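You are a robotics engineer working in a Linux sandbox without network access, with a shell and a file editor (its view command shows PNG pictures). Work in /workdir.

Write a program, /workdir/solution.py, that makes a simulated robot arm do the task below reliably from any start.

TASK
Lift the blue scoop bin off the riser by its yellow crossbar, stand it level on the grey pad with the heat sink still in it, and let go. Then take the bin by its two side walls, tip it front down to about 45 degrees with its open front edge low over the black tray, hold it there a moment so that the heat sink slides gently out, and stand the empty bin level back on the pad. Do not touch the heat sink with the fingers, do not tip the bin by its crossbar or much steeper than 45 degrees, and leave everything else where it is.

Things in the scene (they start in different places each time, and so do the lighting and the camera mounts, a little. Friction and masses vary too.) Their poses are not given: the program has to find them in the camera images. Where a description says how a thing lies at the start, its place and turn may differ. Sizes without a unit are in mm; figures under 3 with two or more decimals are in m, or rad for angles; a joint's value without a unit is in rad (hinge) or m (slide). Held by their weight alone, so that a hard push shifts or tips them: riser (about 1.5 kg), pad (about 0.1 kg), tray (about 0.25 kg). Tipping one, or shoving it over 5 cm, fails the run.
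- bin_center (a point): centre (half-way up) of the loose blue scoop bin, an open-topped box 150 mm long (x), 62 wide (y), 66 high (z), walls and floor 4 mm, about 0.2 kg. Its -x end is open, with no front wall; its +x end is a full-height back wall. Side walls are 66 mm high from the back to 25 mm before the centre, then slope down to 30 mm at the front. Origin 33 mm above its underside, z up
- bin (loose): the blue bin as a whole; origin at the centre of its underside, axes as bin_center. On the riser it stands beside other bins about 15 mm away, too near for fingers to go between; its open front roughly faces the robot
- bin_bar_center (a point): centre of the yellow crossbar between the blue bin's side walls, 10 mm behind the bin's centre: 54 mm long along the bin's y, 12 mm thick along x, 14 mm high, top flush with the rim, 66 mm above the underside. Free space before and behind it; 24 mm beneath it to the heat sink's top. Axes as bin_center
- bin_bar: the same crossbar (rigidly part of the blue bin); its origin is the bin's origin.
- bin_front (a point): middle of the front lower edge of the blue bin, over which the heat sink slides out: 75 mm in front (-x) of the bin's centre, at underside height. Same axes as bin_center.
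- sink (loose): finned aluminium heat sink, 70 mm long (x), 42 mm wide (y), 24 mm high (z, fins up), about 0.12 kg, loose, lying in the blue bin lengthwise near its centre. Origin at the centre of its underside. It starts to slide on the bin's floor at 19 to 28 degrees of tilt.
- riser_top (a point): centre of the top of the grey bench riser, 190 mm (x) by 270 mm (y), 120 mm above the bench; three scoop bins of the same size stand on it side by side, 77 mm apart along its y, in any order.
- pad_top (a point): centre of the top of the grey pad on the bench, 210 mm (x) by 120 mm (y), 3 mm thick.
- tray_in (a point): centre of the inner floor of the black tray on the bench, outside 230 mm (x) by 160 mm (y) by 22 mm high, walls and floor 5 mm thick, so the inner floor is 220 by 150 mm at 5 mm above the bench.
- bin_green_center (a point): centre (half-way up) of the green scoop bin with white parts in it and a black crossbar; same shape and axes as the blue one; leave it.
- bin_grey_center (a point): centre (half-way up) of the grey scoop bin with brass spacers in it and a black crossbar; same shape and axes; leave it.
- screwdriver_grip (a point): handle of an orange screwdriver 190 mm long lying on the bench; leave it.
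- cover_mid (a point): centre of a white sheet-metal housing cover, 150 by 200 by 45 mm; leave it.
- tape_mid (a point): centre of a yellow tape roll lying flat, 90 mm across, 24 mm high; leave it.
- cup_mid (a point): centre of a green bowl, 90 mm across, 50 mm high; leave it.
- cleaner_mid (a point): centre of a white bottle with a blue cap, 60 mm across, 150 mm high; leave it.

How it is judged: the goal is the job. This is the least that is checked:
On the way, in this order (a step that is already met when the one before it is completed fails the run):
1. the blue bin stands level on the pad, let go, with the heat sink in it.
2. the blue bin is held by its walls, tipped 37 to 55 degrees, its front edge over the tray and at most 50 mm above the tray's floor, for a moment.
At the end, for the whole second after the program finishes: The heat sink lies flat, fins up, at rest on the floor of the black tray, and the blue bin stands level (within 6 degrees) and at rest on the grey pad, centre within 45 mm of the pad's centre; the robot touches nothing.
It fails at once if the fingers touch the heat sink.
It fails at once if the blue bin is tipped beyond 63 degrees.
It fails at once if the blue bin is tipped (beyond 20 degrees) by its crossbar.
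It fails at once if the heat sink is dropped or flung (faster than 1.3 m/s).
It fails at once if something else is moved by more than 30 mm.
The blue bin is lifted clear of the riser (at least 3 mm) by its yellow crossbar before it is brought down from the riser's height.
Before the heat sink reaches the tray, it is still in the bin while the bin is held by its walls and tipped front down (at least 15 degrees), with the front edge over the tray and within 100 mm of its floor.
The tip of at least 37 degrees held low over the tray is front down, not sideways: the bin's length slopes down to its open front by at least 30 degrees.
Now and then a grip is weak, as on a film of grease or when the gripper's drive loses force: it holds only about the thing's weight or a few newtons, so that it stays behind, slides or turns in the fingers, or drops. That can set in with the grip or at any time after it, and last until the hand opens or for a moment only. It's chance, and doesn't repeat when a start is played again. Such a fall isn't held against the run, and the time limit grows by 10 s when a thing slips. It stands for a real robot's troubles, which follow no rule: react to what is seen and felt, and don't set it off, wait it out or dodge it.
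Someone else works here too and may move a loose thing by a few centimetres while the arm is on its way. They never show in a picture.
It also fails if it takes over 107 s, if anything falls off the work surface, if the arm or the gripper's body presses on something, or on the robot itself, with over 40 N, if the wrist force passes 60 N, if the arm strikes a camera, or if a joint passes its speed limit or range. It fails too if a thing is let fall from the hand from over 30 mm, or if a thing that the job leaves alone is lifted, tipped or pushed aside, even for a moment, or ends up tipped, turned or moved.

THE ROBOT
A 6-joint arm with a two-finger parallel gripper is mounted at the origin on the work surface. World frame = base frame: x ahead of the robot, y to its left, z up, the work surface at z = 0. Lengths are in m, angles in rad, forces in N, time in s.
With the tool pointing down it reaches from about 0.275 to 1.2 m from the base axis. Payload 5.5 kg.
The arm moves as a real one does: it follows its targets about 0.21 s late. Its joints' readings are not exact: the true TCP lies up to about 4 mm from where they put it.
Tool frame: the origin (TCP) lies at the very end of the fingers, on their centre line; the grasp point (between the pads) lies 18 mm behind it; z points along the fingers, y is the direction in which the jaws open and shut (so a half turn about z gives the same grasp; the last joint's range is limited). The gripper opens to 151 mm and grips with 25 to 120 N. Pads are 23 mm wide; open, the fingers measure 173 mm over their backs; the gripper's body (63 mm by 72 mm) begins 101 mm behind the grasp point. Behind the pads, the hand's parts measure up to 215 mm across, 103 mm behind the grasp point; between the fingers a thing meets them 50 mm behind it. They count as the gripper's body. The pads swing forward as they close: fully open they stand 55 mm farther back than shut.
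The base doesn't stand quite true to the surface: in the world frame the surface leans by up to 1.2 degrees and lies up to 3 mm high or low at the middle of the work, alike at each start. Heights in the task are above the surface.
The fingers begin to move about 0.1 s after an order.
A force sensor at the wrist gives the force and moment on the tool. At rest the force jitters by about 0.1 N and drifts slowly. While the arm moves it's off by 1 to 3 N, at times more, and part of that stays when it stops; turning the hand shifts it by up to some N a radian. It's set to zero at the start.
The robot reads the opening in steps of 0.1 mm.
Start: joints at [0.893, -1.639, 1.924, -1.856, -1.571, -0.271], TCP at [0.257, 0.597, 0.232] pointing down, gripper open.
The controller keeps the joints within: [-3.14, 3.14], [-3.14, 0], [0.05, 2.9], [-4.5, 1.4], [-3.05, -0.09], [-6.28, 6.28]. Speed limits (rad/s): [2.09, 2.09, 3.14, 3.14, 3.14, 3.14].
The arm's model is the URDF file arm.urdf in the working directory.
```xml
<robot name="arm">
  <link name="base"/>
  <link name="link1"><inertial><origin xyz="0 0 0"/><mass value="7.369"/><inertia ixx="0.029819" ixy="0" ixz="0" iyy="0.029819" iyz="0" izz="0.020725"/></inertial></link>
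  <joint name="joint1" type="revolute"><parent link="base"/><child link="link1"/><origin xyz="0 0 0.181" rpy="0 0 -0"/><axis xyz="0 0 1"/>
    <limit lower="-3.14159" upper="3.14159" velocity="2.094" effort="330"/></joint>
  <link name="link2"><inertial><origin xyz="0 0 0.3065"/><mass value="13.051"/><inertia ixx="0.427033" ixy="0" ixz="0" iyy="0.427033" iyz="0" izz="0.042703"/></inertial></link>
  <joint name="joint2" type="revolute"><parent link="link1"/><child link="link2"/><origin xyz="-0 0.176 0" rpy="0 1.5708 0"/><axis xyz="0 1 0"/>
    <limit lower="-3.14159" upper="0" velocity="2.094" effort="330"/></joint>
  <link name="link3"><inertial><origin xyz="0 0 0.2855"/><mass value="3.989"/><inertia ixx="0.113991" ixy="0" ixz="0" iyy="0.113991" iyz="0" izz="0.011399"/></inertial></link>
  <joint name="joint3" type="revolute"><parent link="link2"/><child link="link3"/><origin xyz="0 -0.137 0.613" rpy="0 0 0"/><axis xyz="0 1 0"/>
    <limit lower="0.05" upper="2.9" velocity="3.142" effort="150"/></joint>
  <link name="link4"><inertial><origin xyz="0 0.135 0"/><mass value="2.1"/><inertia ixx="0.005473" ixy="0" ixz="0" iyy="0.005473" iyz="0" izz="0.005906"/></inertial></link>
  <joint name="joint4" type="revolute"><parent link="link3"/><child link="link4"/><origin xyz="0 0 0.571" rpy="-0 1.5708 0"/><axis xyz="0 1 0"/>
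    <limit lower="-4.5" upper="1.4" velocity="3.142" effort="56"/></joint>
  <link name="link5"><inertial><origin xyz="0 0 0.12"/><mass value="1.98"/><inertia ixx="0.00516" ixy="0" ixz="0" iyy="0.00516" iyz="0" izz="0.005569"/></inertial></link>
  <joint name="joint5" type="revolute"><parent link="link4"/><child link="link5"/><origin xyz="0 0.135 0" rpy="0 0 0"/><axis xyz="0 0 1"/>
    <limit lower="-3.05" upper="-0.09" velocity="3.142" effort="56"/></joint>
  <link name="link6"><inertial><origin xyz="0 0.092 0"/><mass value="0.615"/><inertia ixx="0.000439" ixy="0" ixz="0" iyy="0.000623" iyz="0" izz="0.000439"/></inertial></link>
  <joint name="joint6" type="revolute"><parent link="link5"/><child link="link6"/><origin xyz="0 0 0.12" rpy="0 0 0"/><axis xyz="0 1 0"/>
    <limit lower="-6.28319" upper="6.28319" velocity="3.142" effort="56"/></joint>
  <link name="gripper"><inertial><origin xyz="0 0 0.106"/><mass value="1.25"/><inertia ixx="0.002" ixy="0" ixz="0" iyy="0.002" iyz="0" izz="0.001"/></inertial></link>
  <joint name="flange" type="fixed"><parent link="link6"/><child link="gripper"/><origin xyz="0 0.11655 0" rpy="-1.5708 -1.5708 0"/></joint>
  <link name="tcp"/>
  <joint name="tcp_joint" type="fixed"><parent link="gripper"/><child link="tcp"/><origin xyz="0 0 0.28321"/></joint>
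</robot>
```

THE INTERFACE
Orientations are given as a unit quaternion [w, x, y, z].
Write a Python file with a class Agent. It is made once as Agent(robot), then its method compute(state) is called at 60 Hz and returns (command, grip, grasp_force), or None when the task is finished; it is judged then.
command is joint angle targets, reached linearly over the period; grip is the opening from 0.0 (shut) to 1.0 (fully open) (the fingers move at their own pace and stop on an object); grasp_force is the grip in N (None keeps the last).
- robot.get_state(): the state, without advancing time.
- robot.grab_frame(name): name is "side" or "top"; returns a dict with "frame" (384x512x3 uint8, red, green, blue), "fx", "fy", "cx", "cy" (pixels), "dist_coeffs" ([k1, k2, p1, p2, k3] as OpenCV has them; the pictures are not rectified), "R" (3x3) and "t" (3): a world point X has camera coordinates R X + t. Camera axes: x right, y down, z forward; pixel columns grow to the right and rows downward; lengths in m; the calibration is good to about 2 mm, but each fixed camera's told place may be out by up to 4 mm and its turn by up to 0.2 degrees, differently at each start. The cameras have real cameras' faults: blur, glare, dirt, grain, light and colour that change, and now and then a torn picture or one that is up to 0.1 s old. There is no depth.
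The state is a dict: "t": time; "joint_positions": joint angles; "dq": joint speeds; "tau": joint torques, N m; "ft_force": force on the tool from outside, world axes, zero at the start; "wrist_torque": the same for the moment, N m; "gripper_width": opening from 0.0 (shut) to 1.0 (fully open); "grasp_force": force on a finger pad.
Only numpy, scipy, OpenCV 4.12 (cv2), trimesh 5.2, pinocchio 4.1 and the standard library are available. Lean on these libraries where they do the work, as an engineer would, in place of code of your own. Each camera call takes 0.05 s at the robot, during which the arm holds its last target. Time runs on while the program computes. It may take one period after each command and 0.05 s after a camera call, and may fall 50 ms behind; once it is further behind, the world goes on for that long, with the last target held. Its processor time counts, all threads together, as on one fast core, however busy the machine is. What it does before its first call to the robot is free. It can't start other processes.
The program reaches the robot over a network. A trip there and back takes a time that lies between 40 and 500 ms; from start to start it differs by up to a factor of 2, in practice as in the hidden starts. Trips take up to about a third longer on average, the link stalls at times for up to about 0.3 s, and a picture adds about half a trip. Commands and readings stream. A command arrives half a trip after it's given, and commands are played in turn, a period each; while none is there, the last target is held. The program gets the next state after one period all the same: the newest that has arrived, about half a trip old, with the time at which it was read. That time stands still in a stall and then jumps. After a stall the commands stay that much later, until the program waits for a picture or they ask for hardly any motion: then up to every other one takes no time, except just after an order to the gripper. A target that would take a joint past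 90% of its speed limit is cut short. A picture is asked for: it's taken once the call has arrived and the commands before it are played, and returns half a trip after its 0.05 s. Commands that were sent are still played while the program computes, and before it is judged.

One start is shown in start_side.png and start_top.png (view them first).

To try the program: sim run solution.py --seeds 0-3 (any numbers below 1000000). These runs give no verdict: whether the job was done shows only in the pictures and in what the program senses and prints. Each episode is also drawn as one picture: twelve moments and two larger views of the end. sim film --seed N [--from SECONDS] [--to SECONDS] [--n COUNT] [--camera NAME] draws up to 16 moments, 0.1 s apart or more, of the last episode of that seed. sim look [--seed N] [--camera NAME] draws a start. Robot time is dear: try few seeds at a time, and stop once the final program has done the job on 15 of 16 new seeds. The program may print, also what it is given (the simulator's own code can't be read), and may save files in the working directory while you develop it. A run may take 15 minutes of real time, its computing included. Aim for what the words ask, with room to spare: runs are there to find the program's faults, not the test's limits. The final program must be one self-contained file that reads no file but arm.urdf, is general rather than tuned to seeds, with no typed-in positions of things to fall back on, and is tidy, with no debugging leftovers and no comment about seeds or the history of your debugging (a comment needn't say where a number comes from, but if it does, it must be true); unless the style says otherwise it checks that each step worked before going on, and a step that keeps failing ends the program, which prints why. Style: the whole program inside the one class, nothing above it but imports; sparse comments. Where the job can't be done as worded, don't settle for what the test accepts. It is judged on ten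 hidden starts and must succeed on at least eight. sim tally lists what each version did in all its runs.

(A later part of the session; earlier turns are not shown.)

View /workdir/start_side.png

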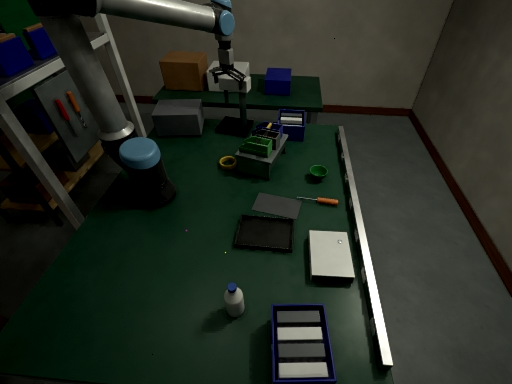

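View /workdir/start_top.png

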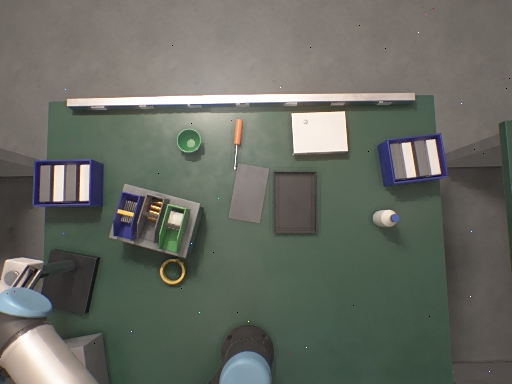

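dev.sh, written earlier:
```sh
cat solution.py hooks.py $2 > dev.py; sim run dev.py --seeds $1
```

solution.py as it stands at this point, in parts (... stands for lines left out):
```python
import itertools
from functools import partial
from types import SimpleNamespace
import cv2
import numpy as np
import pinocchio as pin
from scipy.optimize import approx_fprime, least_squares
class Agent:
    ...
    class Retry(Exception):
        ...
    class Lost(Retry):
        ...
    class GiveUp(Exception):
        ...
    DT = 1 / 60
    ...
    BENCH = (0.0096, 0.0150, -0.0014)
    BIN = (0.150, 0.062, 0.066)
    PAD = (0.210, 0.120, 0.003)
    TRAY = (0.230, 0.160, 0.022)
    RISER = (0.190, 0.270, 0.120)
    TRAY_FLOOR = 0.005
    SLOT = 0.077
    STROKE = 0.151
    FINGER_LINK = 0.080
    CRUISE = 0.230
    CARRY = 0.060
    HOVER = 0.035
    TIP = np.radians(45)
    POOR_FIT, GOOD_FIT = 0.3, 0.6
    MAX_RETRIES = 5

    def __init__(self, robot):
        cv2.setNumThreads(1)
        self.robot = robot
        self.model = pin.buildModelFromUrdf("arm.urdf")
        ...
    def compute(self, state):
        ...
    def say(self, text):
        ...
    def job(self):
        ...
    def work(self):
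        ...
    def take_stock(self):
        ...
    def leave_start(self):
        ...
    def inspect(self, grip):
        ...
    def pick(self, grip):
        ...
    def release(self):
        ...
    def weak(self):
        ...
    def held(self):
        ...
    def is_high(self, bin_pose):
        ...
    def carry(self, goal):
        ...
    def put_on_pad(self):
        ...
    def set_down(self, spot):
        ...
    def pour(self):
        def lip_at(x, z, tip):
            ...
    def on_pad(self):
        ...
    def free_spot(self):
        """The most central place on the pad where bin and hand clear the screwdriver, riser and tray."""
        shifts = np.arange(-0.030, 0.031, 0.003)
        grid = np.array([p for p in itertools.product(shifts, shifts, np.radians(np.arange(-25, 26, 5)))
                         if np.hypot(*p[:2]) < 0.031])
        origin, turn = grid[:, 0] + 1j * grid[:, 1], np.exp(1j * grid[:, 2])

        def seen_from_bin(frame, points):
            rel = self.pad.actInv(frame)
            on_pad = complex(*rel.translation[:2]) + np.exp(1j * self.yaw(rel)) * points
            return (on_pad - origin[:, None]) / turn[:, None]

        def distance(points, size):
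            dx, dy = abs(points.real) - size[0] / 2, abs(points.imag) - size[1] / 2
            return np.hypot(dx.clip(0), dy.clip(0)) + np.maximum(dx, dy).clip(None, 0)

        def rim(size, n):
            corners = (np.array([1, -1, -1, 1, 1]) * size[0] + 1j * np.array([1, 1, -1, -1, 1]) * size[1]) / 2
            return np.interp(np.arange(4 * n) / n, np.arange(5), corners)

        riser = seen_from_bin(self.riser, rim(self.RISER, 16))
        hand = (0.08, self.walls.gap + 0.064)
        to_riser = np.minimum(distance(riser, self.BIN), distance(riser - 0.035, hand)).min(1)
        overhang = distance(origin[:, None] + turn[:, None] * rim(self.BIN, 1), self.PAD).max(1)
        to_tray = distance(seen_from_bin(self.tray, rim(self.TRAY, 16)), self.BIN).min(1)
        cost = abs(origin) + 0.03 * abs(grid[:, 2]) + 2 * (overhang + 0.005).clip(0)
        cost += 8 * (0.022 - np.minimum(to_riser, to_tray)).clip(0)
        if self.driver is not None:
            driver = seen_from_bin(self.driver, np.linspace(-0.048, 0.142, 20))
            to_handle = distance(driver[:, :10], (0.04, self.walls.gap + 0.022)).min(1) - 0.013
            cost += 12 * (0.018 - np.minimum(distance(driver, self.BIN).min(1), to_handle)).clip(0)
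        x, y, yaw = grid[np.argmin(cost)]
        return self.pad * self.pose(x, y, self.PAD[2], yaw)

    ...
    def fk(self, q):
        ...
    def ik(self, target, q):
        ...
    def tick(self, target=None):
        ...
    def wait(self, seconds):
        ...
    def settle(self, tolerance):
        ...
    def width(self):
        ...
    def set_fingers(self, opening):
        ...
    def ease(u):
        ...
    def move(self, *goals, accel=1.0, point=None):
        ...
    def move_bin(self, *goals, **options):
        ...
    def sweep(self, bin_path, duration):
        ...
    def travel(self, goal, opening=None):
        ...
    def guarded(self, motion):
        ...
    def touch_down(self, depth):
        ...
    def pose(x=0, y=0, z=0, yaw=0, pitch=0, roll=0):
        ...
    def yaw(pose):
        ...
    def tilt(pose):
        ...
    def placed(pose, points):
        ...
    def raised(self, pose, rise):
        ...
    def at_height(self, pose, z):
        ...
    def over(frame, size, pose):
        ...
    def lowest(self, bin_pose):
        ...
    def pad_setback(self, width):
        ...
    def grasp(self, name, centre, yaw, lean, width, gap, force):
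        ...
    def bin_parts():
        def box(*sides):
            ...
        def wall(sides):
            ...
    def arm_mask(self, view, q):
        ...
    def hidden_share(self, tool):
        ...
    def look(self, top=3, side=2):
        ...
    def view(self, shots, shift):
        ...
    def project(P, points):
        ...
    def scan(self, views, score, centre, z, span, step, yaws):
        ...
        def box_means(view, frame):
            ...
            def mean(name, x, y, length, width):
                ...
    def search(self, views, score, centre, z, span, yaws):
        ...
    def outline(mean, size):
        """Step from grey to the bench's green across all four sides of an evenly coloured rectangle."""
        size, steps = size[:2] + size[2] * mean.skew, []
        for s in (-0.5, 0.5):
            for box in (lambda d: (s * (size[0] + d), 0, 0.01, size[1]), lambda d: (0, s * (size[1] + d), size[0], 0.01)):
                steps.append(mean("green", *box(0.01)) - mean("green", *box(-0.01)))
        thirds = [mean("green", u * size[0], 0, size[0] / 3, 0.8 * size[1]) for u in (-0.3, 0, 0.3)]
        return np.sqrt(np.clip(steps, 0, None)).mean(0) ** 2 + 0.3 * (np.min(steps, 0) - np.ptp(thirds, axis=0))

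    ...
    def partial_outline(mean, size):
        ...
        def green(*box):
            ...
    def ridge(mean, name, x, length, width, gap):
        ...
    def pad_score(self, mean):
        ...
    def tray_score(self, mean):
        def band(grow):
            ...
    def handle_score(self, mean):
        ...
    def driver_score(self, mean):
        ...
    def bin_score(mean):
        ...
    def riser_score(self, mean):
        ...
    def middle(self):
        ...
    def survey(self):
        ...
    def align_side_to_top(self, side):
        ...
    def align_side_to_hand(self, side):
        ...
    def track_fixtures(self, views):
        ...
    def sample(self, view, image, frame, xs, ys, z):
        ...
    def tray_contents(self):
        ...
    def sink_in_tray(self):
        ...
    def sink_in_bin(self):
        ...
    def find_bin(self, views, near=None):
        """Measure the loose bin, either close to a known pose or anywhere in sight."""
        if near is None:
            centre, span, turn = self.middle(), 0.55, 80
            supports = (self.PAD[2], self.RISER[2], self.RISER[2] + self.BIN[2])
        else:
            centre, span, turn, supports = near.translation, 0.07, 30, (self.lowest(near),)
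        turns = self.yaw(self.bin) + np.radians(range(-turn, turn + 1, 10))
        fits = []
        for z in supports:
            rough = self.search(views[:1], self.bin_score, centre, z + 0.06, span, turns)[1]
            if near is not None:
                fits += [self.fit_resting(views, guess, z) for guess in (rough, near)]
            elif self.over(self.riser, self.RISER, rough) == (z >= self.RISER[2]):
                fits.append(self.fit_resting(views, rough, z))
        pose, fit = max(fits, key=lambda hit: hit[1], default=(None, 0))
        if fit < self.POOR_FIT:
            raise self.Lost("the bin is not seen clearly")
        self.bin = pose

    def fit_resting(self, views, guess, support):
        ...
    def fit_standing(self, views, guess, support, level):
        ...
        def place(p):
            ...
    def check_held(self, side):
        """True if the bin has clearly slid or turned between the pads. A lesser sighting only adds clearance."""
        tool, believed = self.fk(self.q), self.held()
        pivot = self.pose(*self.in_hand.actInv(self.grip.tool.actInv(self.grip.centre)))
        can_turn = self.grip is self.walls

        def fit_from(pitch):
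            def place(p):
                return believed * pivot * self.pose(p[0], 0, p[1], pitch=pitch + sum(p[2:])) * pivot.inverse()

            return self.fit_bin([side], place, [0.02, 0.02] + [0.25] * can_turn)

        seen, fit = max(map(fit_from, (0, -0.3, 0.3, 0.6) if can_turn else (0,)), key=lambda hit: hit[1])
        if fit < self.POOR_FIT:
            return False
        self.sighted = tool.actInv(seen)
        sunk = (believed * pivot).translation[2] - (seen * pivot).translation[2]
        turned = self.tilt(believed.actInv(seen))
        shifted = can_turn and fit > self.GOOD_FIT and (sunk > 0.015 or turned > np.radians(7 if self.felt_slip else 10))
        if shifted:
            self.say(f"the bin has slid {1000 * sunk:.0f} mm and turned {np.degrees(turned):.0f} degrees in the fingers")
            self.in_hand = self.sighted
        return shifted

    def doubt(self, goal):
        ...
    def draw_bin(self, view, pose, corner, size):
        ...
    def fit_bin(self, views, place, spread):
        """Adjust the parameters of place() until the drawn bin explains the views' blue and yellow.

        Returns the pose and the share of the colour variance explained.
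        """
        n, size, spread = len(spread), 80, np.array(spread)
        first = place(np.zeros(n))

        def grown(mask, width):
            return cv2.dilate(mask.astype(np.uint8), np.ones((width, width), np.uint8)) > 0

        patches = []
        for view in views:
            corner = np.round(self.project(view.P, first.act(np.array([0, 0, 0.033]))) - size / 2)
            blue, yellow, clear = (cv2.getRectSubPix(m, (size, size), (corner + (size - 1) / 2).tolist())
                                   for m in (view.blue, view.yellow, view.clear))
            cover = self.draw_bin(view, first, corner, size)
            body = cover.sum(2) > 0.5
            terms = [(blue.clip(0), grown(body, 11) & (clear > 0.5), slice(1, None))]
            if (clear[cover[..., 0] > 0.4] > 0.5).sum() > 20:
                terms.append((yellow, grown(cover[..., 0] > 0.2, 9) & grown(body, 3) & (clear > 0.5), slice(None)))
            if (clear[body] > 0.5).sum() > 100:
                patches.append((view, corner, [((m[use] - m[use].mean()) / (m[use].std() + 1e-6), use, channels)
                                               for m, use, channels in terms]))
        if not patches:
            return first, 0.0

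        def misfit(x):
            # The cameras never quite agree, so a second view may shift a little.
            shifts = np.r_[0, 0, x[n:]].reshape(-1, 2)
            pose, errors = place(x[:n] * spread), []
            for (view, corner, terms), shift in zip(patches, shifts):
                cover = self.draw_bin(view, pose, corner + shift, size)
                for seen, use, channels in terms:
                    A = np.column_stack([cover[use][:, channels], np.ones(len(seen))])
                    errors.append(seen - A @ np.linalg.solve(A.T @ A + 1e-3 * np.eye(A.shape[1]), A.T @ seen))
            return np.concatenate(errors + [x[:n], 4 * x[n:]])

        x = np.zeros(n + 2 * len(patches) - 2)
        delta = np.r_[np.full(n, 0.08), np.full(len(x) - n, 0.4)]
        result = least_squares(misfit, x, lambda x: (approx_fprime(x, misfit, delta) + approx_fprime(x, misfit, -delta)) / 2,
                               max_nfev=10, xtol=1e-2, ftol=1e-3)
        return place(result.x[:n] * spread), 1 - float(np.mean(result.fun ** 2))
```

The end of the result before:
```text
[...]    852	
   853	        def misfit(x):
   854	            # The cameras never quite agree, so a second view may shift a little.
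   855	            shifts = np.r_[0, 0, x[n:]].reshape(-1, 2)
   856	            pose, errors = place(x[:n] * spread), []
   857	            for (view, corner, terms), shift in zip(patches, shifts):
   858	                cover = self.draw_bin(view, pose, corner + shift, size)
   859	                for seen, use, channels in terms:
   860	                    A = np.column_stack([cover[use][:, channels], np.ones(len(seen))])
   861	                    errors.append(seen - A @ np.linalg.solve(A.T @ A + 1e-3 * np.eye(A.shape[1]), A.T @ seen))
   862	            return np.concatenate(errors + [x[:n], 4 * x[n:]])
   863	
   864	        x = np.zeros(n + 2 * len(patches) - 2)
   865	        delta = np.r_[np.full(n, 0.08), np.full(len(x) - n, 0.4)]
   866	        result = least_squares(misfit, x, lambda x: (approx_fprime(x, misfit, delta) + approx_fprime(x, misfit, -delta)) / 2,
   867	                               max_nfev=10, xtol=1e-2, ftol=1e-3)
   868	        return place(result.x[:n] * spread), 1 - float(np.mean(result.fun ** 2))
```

```bash
cd /workdir && cat hooks.py ed.py rep.py dev.sh; ls data | head -80; sim tally | tail -40
```

```text

import pickle, time, sys
Base=Agent
class Agent(Base):
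    def __init__(s,robot):
        super().__init__(robot); s.log=[]; s.looks=[]; s.name='/workdir/data/run_%d.pkl'%time.time_ns(); s.said=[]
        print(s.name)
    def dump(s):
        with open(s.name,'ab') as f: pickle.dump((s.log,s.looks,s.said),f)
        s.log=[];s.looks=[];s.said=[]
    def say(s,t): super().say(t); s.said.append((s.state['t'],str(t)))
    def compute(s,st):
        r=super().compute(st)
        s.log.append(np.r_[st['t'],s.fk(s.q).translation,s.fk(st['joint_positions']).translation,st['ft_force'],st['wrist_torque'],st['gripper_width']*151,st['grasp_force'],s.opening,s.q])
        if r is None or len(s.log)>=30: s.dump()
        return r
    def look(s,top=3,side=2):
        shots=[[s.robot.grab_frame(n) for _ in range(c)] for n,c in(('top',top),('side',side)) if c]
        H=lambda T:None if T is None else T.homogeneous
        s.looks.append(dict(shots=shots,who=sys._getframe(1).f_code.co_name,q=s.q.copy(),state=s.state,loaded=s.loaded,grip=s.grip and s.grip.name,**{k:H(getattr(s,k)) for k in('bin','pad','tray','riser','driver','in_hand')}))
        s.looks[-1]['shifts']=[sh for c,sh in((top,(0,0)),(side,s.side_shift)) if c]
        return [s.view(x,sh) for x,sh in zip(shots,s.looks[-1]['shifts'])]
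    def touch_down(s,d):
        yield from super().touch_down(d)
        print('   touch z %.1f'%(1e3*(s.fk(s.q)*s.in_hand).translation[2]))
    def find_bin(s,views,near=None):
        old=s.bin; super().find_bin(views,near); d=old.actInv(s.bin)
        print('   bin moved',(d.translation*1e3).round(1),'yaw %.1f tilt %.1f'%(np.degrees(s.yaw(d)),np.degrees(s.tilt(s.bin))),'on pad',(1e3*s.pad.actInv(s.bin).translation).round())
    def align_side_to_hand(s,v):
        o=s.side_shift; super().align_side_to_hand(v); print('   side shift',o.round(1),s.side_shift.round(1))
    def take_stock(s):
        yield from super().take_stock(); print('   tray',s.tray_contents().round(2),s.empty_tray.round(2),'in bin',s.sink_in_bin())
s=open('solution.py').read()
def rep(a,b):
    global s
    assert s.count(a)==1,(s.count(a),a); s=s.replace(a,b)
def meth(name,new):
    global s
    import re
    m=re.search(r'    def %s\(.*?(?=\n\n    (def |@|# ----)|\Z)'%name,s,re.S); s=s[:m.start()]+new.strip('\n')+s[m.end():]
def save(): open('solution.py','w').write(s.rstrip('\n')+'\n')
import pickle,glob,sys,cv2,numpy as np,pinocchio as pin
import solution;solution.Base=solution.Agent;sys.modules['program']=solution
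np.set_printoptions(precision=3,suppress=True,linewidth=200)
def load(p):
    L,K,S=[],[],[]
    with open(p,'rb') as f:
        while True:
            try: a,b,c=pickle.load(f)
            except EOFError: break
            L+=a;K+=b;S+=c
    return np.array(L),K,S
def runs(): return sorted(glob.glob('/workdir/data/run_*'))
def restore(k):
    a=solution.Agent(None);a.q=k['q'];a.state=k['state'];a.loaded=bool(k['loaded']);a.grip=k['grip'] and getattr(a,k['grip'])
    for n in('bin','pad','tray','riser','driver','in_hand'): setattr(a,n,None if k[n] is None else pin.SE3(k[n]))
    return a,[a.view(x,sh) for x,sh in zip(k['shots'],k.get('shifts',[(0,0)]*2))]
def tile(a,v,shots,poses,centre,R=45,Z=4):
    f=shots[0];K=np.array([[f['fx'],0,f['cx']],[0,f['fy'],f['cy']],[0,0,1]])
    im=cv2.undistort(np.median([s['frame'] for s in shots],0).astype(np.float32),K,np.array(f['dist_coeffs']))[...,::-1]
    c=a.project(v.P,centre).round();o=c-R
    cut=lambda m:cv2.resize(cv2.getRectSubPix(np.ascontiguousarray(m),(2*R,2*R),(c-.5).tolist()),None,fx=Z,fy=Z,interpolation=cv2.INTER_CUBIC)
    im=cut(im);im=(255*(im/np.percentile(im,99.5)).clip(0,1)**.7).astype(np.uint8).copy()
    cv2.drawContours(im,cv2.findContours((cut(v.clear)>.5).astype(np.uint8),cv2.RETR_LIST,1)[0],-1,(0,128,255),1)
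    for T,col in poses:
        for y in(-.031,.031):
            uv=(a.project(v.P,a.placed(T,[(-.075,y,0),(.075,y,0),(.075,y,.066),(-.025,y,.066),(-.075,y,.03)]))-o+.5)*Z-.5
            cv2.polylines(im,[(uv*16).astype(np.int32)],True,col,1,cv2.LINE_AA,4)
    for T,s in((a.pad,a.PAD),(a.tray,a.TRAY)):
        uv=(a.project(v.P,a.placed(T,[(s[0]/2*i,s[1]/2*j,s[2]) for i,j in((1,1),(1,-1),(-1,-1),(-1,1))]))-o+.5)*Z-.5
        cv2.polylines(im,[(uv*16).astype(np.int32)],True,(0,255,255),1,cv2.LINE_AA,4)
    return im
if __name__=='__main__':
    rows=[]
    for i in sys.argv[1:]:
        L,K,S=load(runs()[int(i)]);cols=[]
        for k in K[1:]:
            if k['who']=='pick': continue
            a,vs=restore(k)
            if a.grip:
                T=a.fk(a.q)*a.in_hand;fits=[];of=a.fit_bin
                a.fit_bin=lambda *x:(fits.append(of(*x)),fits[-1])[1]
                a.check_held(vs[-1]);B,q=max(fits,key=lambda h:h[1]);d=T.actInv(B)
                print(i,k['who'],(d.translation*1e3).round(1),np.degrees(pin.rpy.matrixToRpy(d.rotation)).round(1),'fit %.2f'%q)
            else:
                T=a.bin;a.views=vs
                try:a.find_bin(vs,near=T if k['who']=='inspect' else None)
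                except Exception as e: print(e)
                B=a.bin
            t=[tile(a,v,s,[(T,(0,0,255)),(B,(255,255,255))],B.act(np.array([0,0,.03])),R=35) for v,s in zip(vs,k['shots'])]
            cols.append(np.vstack(t+[t[0]*0]*(2-len(t))))
        rows.append(np.hstack(cols[:8]+[cols[0]*0]*(8-len(cols))))
    cv2.imwrite('/tmp/a.png',np.vstack(rows))
cat solution.py hooks.py $2 > dev.py; sim run dev.py --seeds $1
cap_1799220187163871904.pkl
cap_1799220187182852028.pkl
cap_1799220187233898264.pkl
cap_1799220187813165158.pkl
probe_1799221015711437267.pkl
probe_1799221068546612398.pkl
run_1799221374573977185.pkl
run_1799221374590532187.pkl
run_1799221595142013678.pkl
run_1799221595163762333.pkl
run_1799221595214779190.pkl
run_1799221595277766295.pkl
run_1799221762811621274.pkl
run_1799221762894832504.pkl
run_1799221762945858250.pkl
run_1799221763034234914.pkl
run_1799221824858157743.pkl
run_1799221825445459094.pkl
run_1799221924203136550.pkl
run_1799221924319081073.pkl
run_1799221924331299812.pkl
run_1799221924350151786.pkl
run_1799222882258362784.pkl
run_1799222882277522458.pkl
run_1799222882376383429.pkl
run_1799222882380203982.pkl
run_1799223073811015034.pkl
run_1799223073856047256.pkl
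run_1799223073919285081.pkl
run_1799223073974808821.pkl
run_1799223339088366285.pkl
run_1799223339089019545.pkl
run_1799223339205279818.pkl
versions 1-7: 21 runs
version 8, dev100.py: 1 runs, on seeds 100; peak wrist force 15 N, highest fall 155 mm, largest shift of a thing to be left alone 0 mm
version 9, dev102.py: 1 runs, on seeds 102; peak wrist force 14 N, highest fall 24 mm, largest shift of a thing to be left alone 0 mm
version 10, dev101.py: 1 runs, on seeds 101; peak wrist force 10 N, highest fall 8 mm, largest shift of a thing to be left alone 0 mm
version 11, dev103.py: 1 runs, on seeds 103; peak wrist force 10 N, highest fall 21 mm, largest shift of a thing to be left alone 0 mm
version 12, dev.py: 4 runs, on seeds 1000-1003; peak wrist force 17 N, highest fall 4 mm, largest shift of a thing to be left alone 0 mm
version 13, dev106.py: 1 runs, on seeds 106; peak wrist force 69 N, highest fall 44 mm, largest shift of a thing to be left alone 0 mm
version 14, dev107.py: 1 runs, on seeds 107; peak wrist force 12 N, highest fall 12 mm, largest shift of a thing to be left alone 0 mm
version 15, dev105.py: 1 runs, on seeds 105; peak wrist force 18 N, highest fall 4 mm, largest shift of a thing to be left alone 0 mm
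version 16, dev104.py: 1 runs, on seeds 104; peak wrist force 18 N, highest fall 4 mm, largest shift of a thing to be left alone 0 mm
version 17, dev108.py: 1 runs, on seeds 108; peak wrist force 8 N, highest fall 90 mm, largest shift of a thing to be left alone 2 mm
version 18, dev106.py: 1 runs, on seeds 106; peak wrist force 10 N, highest fall 45 mm, largest shift of a thing to be left alone 6 mm
version 19, dev109.py: 1 runs, on seeds 109; peak wrist force 12 N, highest fall 5 mm, largest shift of a thing to be left alone 0 mm
The program as it stands hasn't run.
```

```bash
cd /workdir && cat > gf.py <<'E'
from rep import *
for i,p in enumerate(runs()):
    L,K,S=load(p)
    for k in K:
        if k['who']!='take_stock': continue
        try:
            a,vs=restore(k);a.views=vs
            fits=[];of=a.fit_resting
            a.fit_resting=lambda *x:(fits.append(of(*x)),fits[-1])[1]
            try:a.find_bin(vs)
            except Exception as e: pass
            print(i,'%.1f'%k['state']['t'],[('%.2f'%f,T.translation.round(2).tolist()) for T,f in fits])
        except Exception as e: print(i,'err',e)
E
OMP_NUM_THREADS=1 python gf.py
```

```text
2 49.6 [('0.86', [0.48, -0.08, 0.0])]
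3 25.4 [('0.86', [0.71, -0.03, 0.0])]
4 47.5 [('0.92', [0.63, 0.08, 0.0])]
6 50.8 [('0.90', [0.68, -0.05, 0.0])]
7 49.6 [('0.86', [0.51, -0.12, 0.0])]
8 52.1 [('0.83', [0.57, -0.03, 0.0])]
9 50.8 [('0.83', [0.46, 0.05, 0.0])]
10 47.5 [('0.91', [0.63, -0.07, 0.0])]
11 47.4 [('0.80', [0.65, -0.06, 0.0])]
12 45.4 [('0.93', [0.63, -0.17, 0.0])]
12 46.6 [('0.93', [0.63, -0.17, 0.0])]
12 79.2 [('0.93', [0.63, -0.18, 0.0])]
13 12.3 [('0.85', [0.65, 0.27, 0.12]), ('0.79', [0.63, 0.25, 0.19])]
13 62.7 [('0.91', [0.56, -0.1, 0.0])]
14 33.8 [('0.92', [0.51, -0.3, 0.01])]
14 54.8 [('0.92', [0.62, 0.04, 0.0])]
14 86.5 [('0.92', [0.62, 0.05, 0.0])]
15 16.5 [('0.72', [0.54, -0.14, 0.0])]
15 51.8 [('0.91', [0.57, -0.16, 0.0])]
16 53.2 [('0.91', [0.54, -0.02, 0.0])]
17 51.6 [('0.91', [0.67, 0.09, 0.0])]
18 50.0 [('0.81', [0.49, 0.07, 0.0])]
19 57.8 [('0.77', [0.54, -0.06, 0.0])]
21 39.6 [('0.93', [0.44, -0.05, 0.0])]
21 73.6 [('0.91', [0.44, -0.04, 0.0])]
22 49.3 [('0.85', [0.66, -0.01, 0.0])]
23 32.9 [('0.83', [0.47, 0.06, 0.0])]
23 71.5 [('0.88', [0.46, 0.06, 0.0])]
24 64.2 [('0.91', [0.4, -0.15, 0.0])]
25 44.6 [('0.90', [0.61, -0.01, 0.0])]
26 12.4 [('0.69', [0.62, 0.26, 0.12]), ('0.66', [0.61, 0.24, 0.19])]
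26 25.5 [('0.21', [0.65, -0.69, 0.0])]
26 27.3 [('0.21', [0.65, -0.69, 0.0])]
26 29.2 [('0.25', [0.65, -0.69, 0.0])]
26 31.0 [('0.20', [0.65, -0.69, 0.0])]
```

```bash
cd /workdir && cp solution.py backup_pre_final.py && python - <<'E'
from ed import *
rep('''        if fit < self.POOR_FIT:
            raise self.Lost("the bin is not seen clearly")''','''        if fit < (self.FAIR_FIT if near is None else self.POOR_FIT):
            raise self.Lost("no upright blue bin is seen")''')
rep("POOR_FIT, GOOD_FIT = 0.3, 0.6","POOR_FIT, FAIR_FIT, GOOD_FIT = 0.3, 0.45, 0.6")
rep('''            for box in (lambda d: (s * (size[0] + d), 0, 0.01, size[1]), lambda d: (0, s * (size[1] + d), size[0], 0.01)):
''','''            for box in (lambda d: (s * (size[0] + d), 0, 0.01, size[1]),
                        lambda d: (0, s * (size[1] + d), size[0], 0.01)):
''')
rep('''        turned = self.tilt(believed.actInv(seen))
        shifted = can_turn and fit > self.GOOD_FIT and (sunk > 0.015 or turned > np.radians(7 if self.felt_slip else 10))
        if shifted:
            self.say(f"the bin has slid {1000 * sunk:.0f} mm and turned {np.degrees(turned):.0f} degrees in the fingers")
''','''        turned = np.degrees(self.tilt(believed.actInv(seen)))
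        shifted = can_turn and fit > self.GOOD_FIT and (sunk > 0.015 or turned > (7 if self.felt_slip else 10))
        if shifted:
            self.say(f"the bin has slid {1000 * sunk:.0f} mm and turned {turned:.0f} degrees in the fingers")
''')
rep('''        x = np.zeros(n + 2 * len(patches) - 2)
        delta = np.r_[np.full(n, 0.08), np.full(len(x) - n, 0.4)]
        result = least_squares(misfit, x, lambda x: (approx_fprime(x, misfit, delta) + approx_fprime(x, misfit, -delta)) / 2,
                               max_nfev=10, xtol=1e-2, ftol=1e-3)
''','''        def slope(x):
            delta = np.r_[np.full(n, 0.08), np.full(len(x) - n, 0.4)]
            return (approx_fprime(x, misfit, delta) + approx_fprime(x, misfit, -delta)) / 2

        result = least_squares(misfit, np.zeros(n + 2 * len(patches) - 2), slope, max_nfev=10, xtol=1e-2, ftol=1e-3)
''')
save()
E
awk 'length>120{print FILENAME": "FNR}' solution.py; OMP_NUM_THREADS=1 python gf.py | tail -8; time sim run solution.py --seeds 2000-2003
```

```text
23 71.5 [('0.88', [0.46, 0.06, 0.0])]
24 64.2 [('0.91', [0.4, -0.15, 0.0])]
25 44.6 [('0.90', [0.61, -0.01, 0.0])]
26 12.4 [('0.69', [0.62, 0.26, 0.12]), ('0.66', [0.61, 0.24, 0.19])]
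26 25.5 [('0.21', [0.65, -0.69, 0.0])]
26 27.3 [('0.21', [0.65, -0.69, 0.0])]
26 29.2 [('0.25', [0.65, -0.69, 0.0])]
26 31.0 [('0.20', [0.65, -0.69, 0.0])]
seed 2000: ran (52.63 s, 1.43 s of it while the program computed)
  peaks (forces smoothed over 0.04 s; joint_speed as a share of its limit): {'wrist_N': 11.89, 'joint_speed': 0.41}; upsets: ['pad was moved 18 mm at 9.8 s']
  printed:
      7.6 s  holding the bin by its bar
     11.3 s  the pad has moved 16 mm
     25.7 s  holding the bin by its walls
     34.4 s  tipped to 45 degrees
     50.0 s  done: the heat sink is in the tray and the bin is on the pad
seed 2001: ran (68.04 s, 2.21 s of it while the program computed)
  peaks (forces smoothed over 0.04 s; joint_speed as a share of its limit): {'wrist_N': 12.76, 'joint_speed': 0.49}
  printed:
      8.2 s  holding the bin by its bar
     25.0 s  holding the bin by its walls
     26.4 s  the bin slipped out of the fingers
     39.7 s  holding the bin by its walls
     48.5 s  tipped to 45 degrees
     65.3 s  done: the heat sink is in the tray and the bin is on the pad
seed 2002: ran (54.94 s, 1.82 s of it while the program computed)
  peaks (forces smoothed over 0.04 s; joint_speed as a share of its limit): {'wrist_N': 16.59, 'joint_speed': 0.44}
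  printed:
      8.8 s  holding the bin by its bar
     26.9 s  holding the bin by its walls
     36.4 s  tipped to 45 degrees
     51.8 s  done: the heat sink is in the tray and the bin is on the pad
seed 2003: ran (52.0 s, 1.52 s of it while the program computed)
  peaks (forces smoothed over 0.04 s; joint_speed as a share of its limit): {'wrist_N': 12.03, 'joint_speed': 0.42}
  printed:
      8.0 s  holding the bin by its bar
     25.3 s  holding the bin by its walls
     34.2 s  tipped to 45 degrees
     49.3 s  done: the heat sink is in the tray and the bin is on the pad
seed 2000 drawn, picture: /workdir/pics/film_40_2000.png
seed 2001 drawn, picture: /workdir/pics/film_40_2001.png
seed 2002 drawn, picture: /workdir/pics/film_40_2002.png
seed 2003 drawn, picture: /workdir/pics/film_40_2003.png
4 run

real	1m40.820s
user	0m0.030s
sys	0m0.012s
```

View /workdir/pics/film_40_2001.png

```bash
cd /workdir && cat > ends.py <<'E'
import sys,glob,cv2,numpy as np,os
rows=[]
for s in sys.argv[1:]:
    p=max(glob.glob(f'pics/film_*_{s}.png'),key=os.path.getmtime);im=cv2.imread(p)
    c=im[-400:] if False else im[670:]
    c=c.copy();cv2.putText(c,s,(200,40),0,1,(0,255,255),2);rows.append(c)
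print(im.shape)
cv2.imwrite('/tmp/e.png',np.vstack(rows))
E
python ends.py 2000 2001 2002 2003
```

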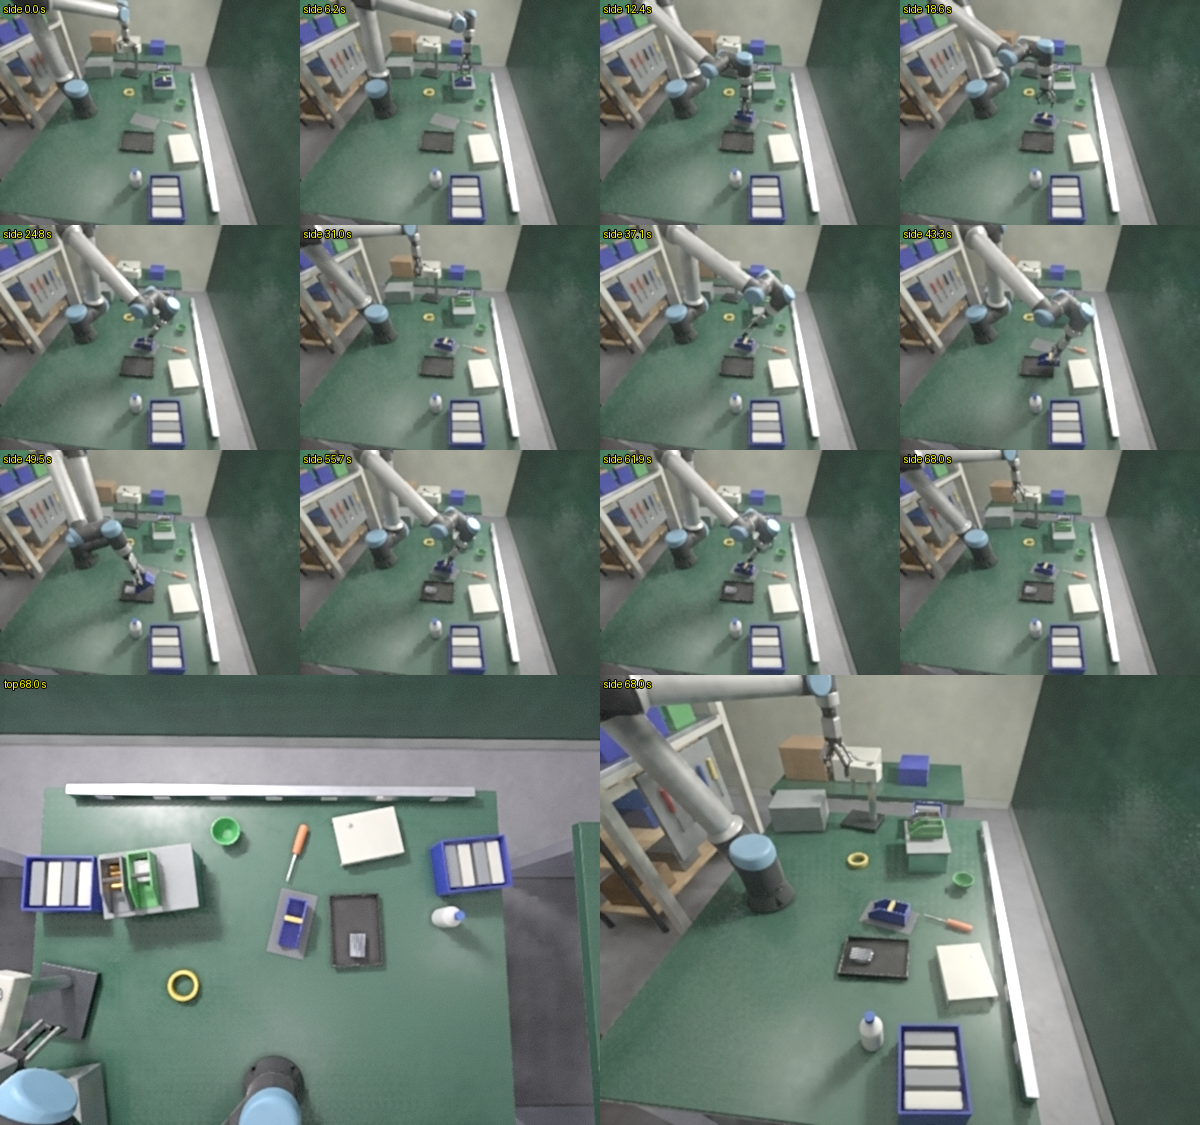

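```text
(1125, 1200, 3)
```

```bash
cd /workdir && cat > ends.py <<'E'
import sys,glob,cv2,numpy as np,os
rows=[]
for s in sys.argv[1:]:
    p=max(glob.glob(f'pics/film_*_{s}.png'),key=os.path.getmtime);im=cv2.imread(p)
    c=np.hstack([im[800:1020,80:500],im[830:1050,780:1040]]);c=cv2.resize(c,None,fx=1.8,fy=1.8,interpolation=cv2.INTER_CUBIC)
    c=(255*(c/np.percentile(c,99.5)).clip(0,1)**.8).astype(np.uint8)
    cv2.putText(c,s,(10,30),0,1,(0,255,255),2);rows.append(c)
cv2.imwrite('/tmp/e.png',np.vstack(rows))
E
python ends.py 2000 2001 2002 2003
```

View /tmp/e.png

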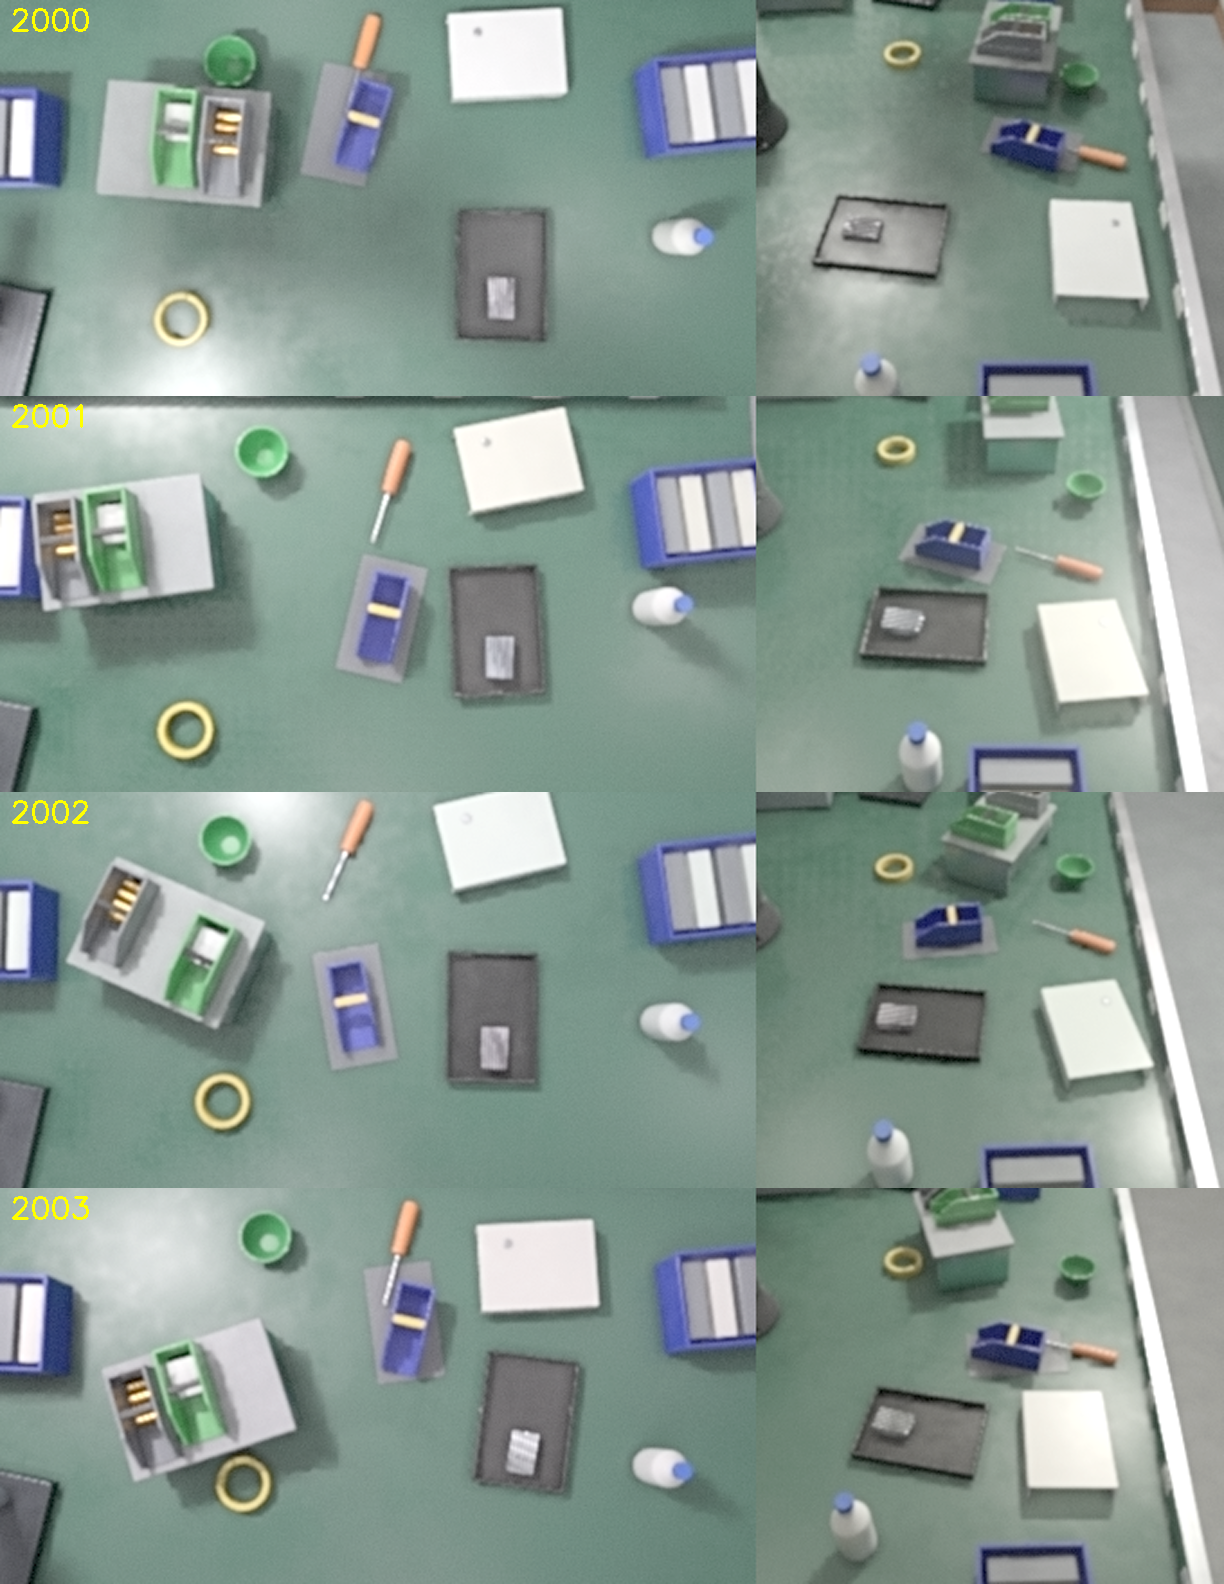

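```bash
cd /workdir && sim tally | tail -3; sim film --seed 2000 --from 0 --to 52 --n 4 --camera top; sim look --seed 2000 --camera top
```

```text
version 18, dev106.py: 1 runs, on seeds 106; peak wrist force 10 N, highest fall 45 mm, largest shift of a thing to be left alone 6 mm
version 19, dev109.py: 1 runs, on seeds 109; peak wrist force 12 N, highest fall 5 mm, largest shift of a thing to be left alone 0 mm
version 20, solution.py as it stands: 4 runs, on seeds 2000-2003; peak wrist force 17 N, highest fall 5 mm, largest shift of a thing to be left alone 0 mm
picture: /workdir/pics/part_2_2000.png
picture: /workdir/pics/look_406.png
```

```bash
cd /workdir && python -c "
import cv2,numpy as np
a=cv2.imread('pics/look_406.png');print(a.shape)
a=cv2.resize(a,(600,450),interpolation=cv2.INTER_AREA)
b=cv2.imread('pics/film_40_2000.png')[675:,:600]
f=lambda m:cv2.resize(m[115:245,220:330],None,fx=6,fy=6,interpolation=cv2.INTER_CUBIC)
cv2.imwrite('/tmp/a.png',np.hstack([f(a),f(b)]))"
```

View /tmp/a.png

```text
(384, 512, 3)
```

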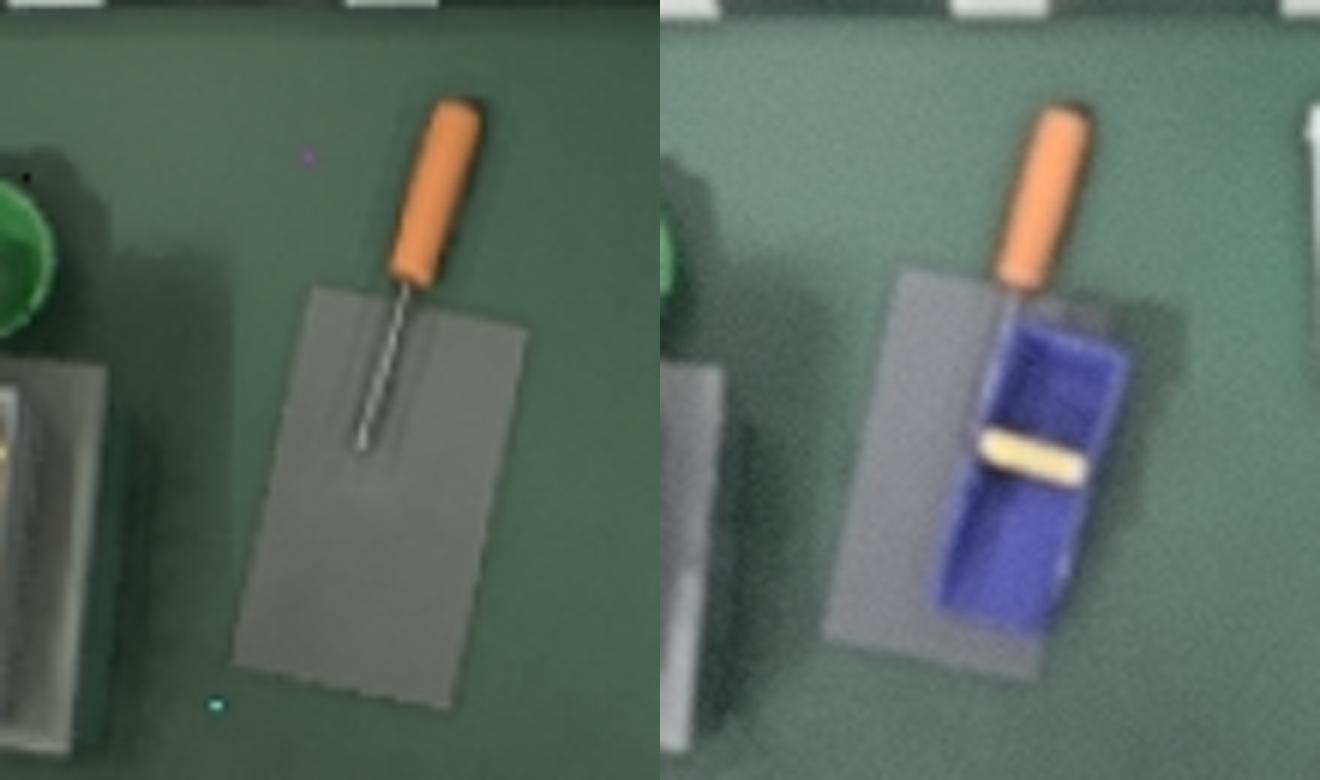

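```bash
cd /workdir && cat kt.py tv2.py; ls *.py *.pkl
```

```text
import pickle,glob,sys,cv2,numpy as np,pinocchio as pin
from multiprocessing import Pool
from solution import Agent
caps=pickle.load(open(sorted(glob.glob('data/cap*.pkl'))[0],'rb'))
class M(Agent):
    def say(s,t): pass
    def survey(s):
        super().survey(); s.look=lambda **k:[None]
    def find_bin(s,*a,**k): pass
    def track_fixtures(s,v): return False
    def check_held(s,v): return False
    def align_side_to_hand(s,v): pass
    def take_stock(s): yield from s.travel(s.lookout)
    def sink_in_tray(s): return True
def one(seed):
    f=dict(caps[0]); f['frame']=cv2.imread(f'looks/top_{seed}.png')[...,::-1]
    class R:
        def grab_frame(s,n): return f
    a=M(R());q=np.array([0.893,-1.639,1.924,-1.856,-1.571,-0.271]);w=.151;t=0;Q=[];self_d=rd=bd=9;n=0
    while True:
        fz=10. if a.grip and a.held().translation[2]<.003 else 0.
        r=a.compute(dict(t=t,joint_positions=q,gripper_width=w/.151,grasp_force=60.,ft_force=np.array([0,0,fz])))
        if r is None: break
        q=r[0];t+=1/60;Q.append(q);n+=1
        w=r[1]*.151 if r[1]>0 else (w if w<.013 or abs(w-.061)<1e-9 else .061 if w>.06 else .01)
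        if n%5: continue
        T=a.fk(q);J=[a.bench.actInv(x) for x in a.data.oMi];P=lambda X,p,q_,k=10:a.placed(X,np.linspace(p,q_,k))
        far=np.vstack([P(J[5],(0,0,-.02),(0,0,.12)),P(T,(0,0,-.42),(0,0,-.1))]);wr=np.vstack([far,P(J[4],(0,-.03,0),(0,.135,0))])
        near=np.vstack([P(J[2],(0,0,0),(0,0,.613),25),P(J[1],(0,0,-.18),(0,0,.04)),P(J[1],(0,0,0),(0,.2,0))])
        self_d=min(self_d,np.linalg.norm(wr[:,None]-near,axis=2).min()-.06-.08)
        b=a.pad_setback(w);hand=[(x,sg*y,z) for x in(-.02,.02) for sg in(-1,1) for y,z in((w/2+.032,-.064-b),(w/2+.028,-.075-b),(w/2+.02,-.045-b),(.036,-.12),(.036,-.2))]+[(x,sg*(w/2+.011),-b) for x in(-.012,.012) for sg in(-1,1)]
        H=a.placed(a.riser.inverse()*T,hand)
        def d(H,sz): return np.linalg.norm((np.c_[abs(H[:,:2]),H[:,2]]-sz).clip(0),axis=1).min()
        rd=min(rd,d(H,(.095,.135,.12)),d(H[:-4],(.085,.108,.186)))
        if a.grip and not (a.is_high(a.held()) and a.held().translation[2]<.2 and a.over(a.riser,a.RISER,a.held())):
            H=a.placed(a.riser.inverse()*a.held(),[(x,y,0) for x in np.linspace(-.075,.075,9) for y in(-.031,.031)]);bd=min(bd,d(H,(.095,.135,.12)),d(H,(.085,.108,.186)))
    Q=np.array(Q);m=a.model
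    return seed,t,a.poured,np.minimum(Q-m.lowerPositionLimit,m.upperPositionLimit-Q).min(),(abs(np.diff(Q,axis=0))*60/m.velocityLimit).max(),self_d,rd,bd
if __name__=='__main__':
    r=np.array(Pool(4).map(one,list(range(80))+list(range(200,360))),float);np.set_printoptions(precision=3,suppress=True)
    for c,name,sg in((1,'time',-1),(2,'poured',1),(3,'range',1),(4,'speed',-1),(5,'self',1),(6,'hand-riser',1),(7,'bin-riser',1)):
        o=np.argsort(sg*r[:,c])[:6];print(name,[(int(r[i,0]),round(float(r[i,c]),3)) for i in o])
import pickle,glob,sys,time,cv2,numpy as np
from solution import Agent
caps=pickle.load(open(sorted(glob.glob('data/cap*.pkl'))[0],'rb'))
class R:
    def grab_frame(s,n): return f
for s in list(range(80))+list(range(200,360)):
    f=dict(caps[0]); f['frame']=cv2.imread(f'looks/top_{s}.png')[...,::-1]
    a=Agent(R());a.state=dict(t=0,gripper_width=1.);a.q=np.array([0.893,-1.639,1.924,-1.856,-1.571,-0.271])
    log=[];o=a.search;a.search=lambda *x:(log.append(o(*x)),log[-1])[1]
    fl=[];of=a.fit_bin;a.fit_bin=lambda *x:(fl.append(of(*x)),fl[-1])[1]
    try:a.survey();bad=''
    except Exception as e: bad='giveup '
    P,T,B=a.pad.translation,a.tray.translation,a.bin.translation
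    if not(.3<T[0]<.68 and -.5<T[1]<-.08) or abs(a.yaw(a.tray))>.35: bad+='tray '
    if not(.35<P[0]<.75 and -.25<P[1]<.13): bad+='pad '
    if a.driver is None or a.driver.translation[0]<.7 or abs(a.yaw(a.driver))<2.5: bad+='driver '
    sc=[l[0] for l in log[:3]]+[fl[0][1]]
    if bad or min(sc[:2])<.012 or sc[2]<.15 or sc[3]<.55: print(s,bad,np.round(sc,3),P.round(2),T.round(2),B.round(2))
backup_pre_final.py
cap.py
dev.py
dev100.py
dev101.py
dev102.py
dev103.py
dev104.py
dev105.py
dev106.py
dev107.py
dev108.py
dev109.py
drop.py
ed.py
ends.py
gf.py
hooks.py
kin.py
kt.py
probe.py
rep.py
rf.py
rh.py
solution.py
tf.py
ts.py
tv.py
tv2.py
vis.py
weak.py
ls: cannot access '*.pkl': No such file or directory
```

```bash
cd /workdir && cat > cl0.py <<'E'
import pickle,glob,cv2,numpy as np
from multiprocessing import Pool
from solution import Agent
caps=pickle.load(open(sorted(glob.glob('data/cap*.pkl'))[0],'rb'))
def one(s):
    f=dict(caps[0]); f['frame']=cv2.imread(f'looks/top_{s}.png' if s<1000 else 'pics/look_406.png')[...,::-1]
    class R:
        def grab_frame(s,n): return f
    a=Agent(R());a.state=dict(t=0,gripper_width=1.);a.q=np.array([0.893,-1.639,1.924,-1.856,-1.571,-0.271]);a.survey()
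    return s,{n:getattr(a,n).homogeneous for n in('pad','tray','riser','driver')}
pickle.dump(Pool(4).map(one,list(range(80))+list(range(200,360))+[2000]),open('layouts.pkl','wb'))
E
OMP_NUM_THREADS=1 python cl0.py
cat > cl.py <<'E'
import pickle,numpy as np,pinocchio as pin,sys
src=open('solution.py').read()
L=pickle.load(open('layouts.pkl','rb'))
for R in(30,33,36):
    ns={};exec(src.replace('np.arange(-0.030, 0.031, 0.003)',f'np.arange(-0.0{R}, 0.0{R+1}, 0.003)').replace('< 0.031])',f'< 0.0{R+1}])'),ns)
    a=ns['Agent'](None);rng=np.random.default_rng(0);out=[]
    for s,l in L:
        for k in range(2):
            for n in l:setattr(a,n,pin.SE3(l[n]))
            if k:
                th=rng.uniform(0,6.28);r=rng.uniform(.016,.034);a.pad=a.pose(r*np.cos(th),r*np.sin(th))*a.pad
            sp=a.free_spot();P=a.placed(sp.inverse()*a.driver,[(x,0,0) for x in np.linspace(-.048,.142,60)])
            dx,dy=abs(P[:,0])-.075,abs(P[:,1])-.031
            d=(np.hypot(dx.clip(0),dy.clip(0))+np.maximum(dx,dy).clip(None,0)).min()
            rel=a.pad.actInv(sp);out.append((s,k,d*1e3,np.hypot(*rel.translation[:2])*1e3,np.degrees(a.yaw(rel))))
    o=np.array(out);print(R,'clear<',{t:round(float((o[:,2]<t).mean()),3) for t in(3,6,9,12,15)},'off>30',(o[:,3]>31).mean().round(3),'off>20',(o[:,3]>20).mean().round(3),'2000:',o[-2].round(1))
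    print(o[np.argsort(o[:,2])[:5]].round(1).tolist())
E
OMP_NUM_THREADS=1 python cl.py
```

```text
30 clear< {3: 0.0, 6: 0.0, 9: 0.002, 12: 0.006, 15: 0.006} off>30 0.0 off>20 0.116 2000: [2000.     0.    17.7   30.6  -10. ]
[[75.0, 1.0, 8.3, 30.6, 5.0], [279.0, 1.0, 10.1, 30.6, 25.0], [33.0, 1.0, 10.4, 30.9, 20.0], [222.0, 1.0, 15.3, 30.0, 0.0], [23.0, 0.0, 15.3, 30.9, 0.0]]
33 clear< {3: 0.0, 6: 0.0, 9: 0.0, 12: 0.002, 15: 0.004} off>30 0.06 off>20 0.116 2000: [2000.     0.    18.    33.1   -5. ]
[[75.0, 1.0, 11.2, 33.5, 5.0], [33.0, 1.0, 12.7, 32.3, 25.0], [36.0, 0.0, 16.7, 31.9, -25.0], [234.0, 0.0, 17.7, 33.0, 0.0], [20.0, 0.0, 17.8, 0.0, 0.0]]
36 clear< {3: 0.0, 6: 0.0, 9: 0.0, 12: 0.0, 15: 0.002} off>30 0.064 off>20 0.116 2000: [2000.     0.    18.    33.1   -5. ]
[[75.0, 1.0, 14.2, 36.5, 5.0], [33.0, 1.0, 15.4, 35.1, 25.0], [279.0, 1.0, 16.8, 35.1, 25.0], [36.0, 0.0, 17.3, 36.2, -25.0], [2000.0, 1.0, 17.7, 36.6, -25.0]]
```

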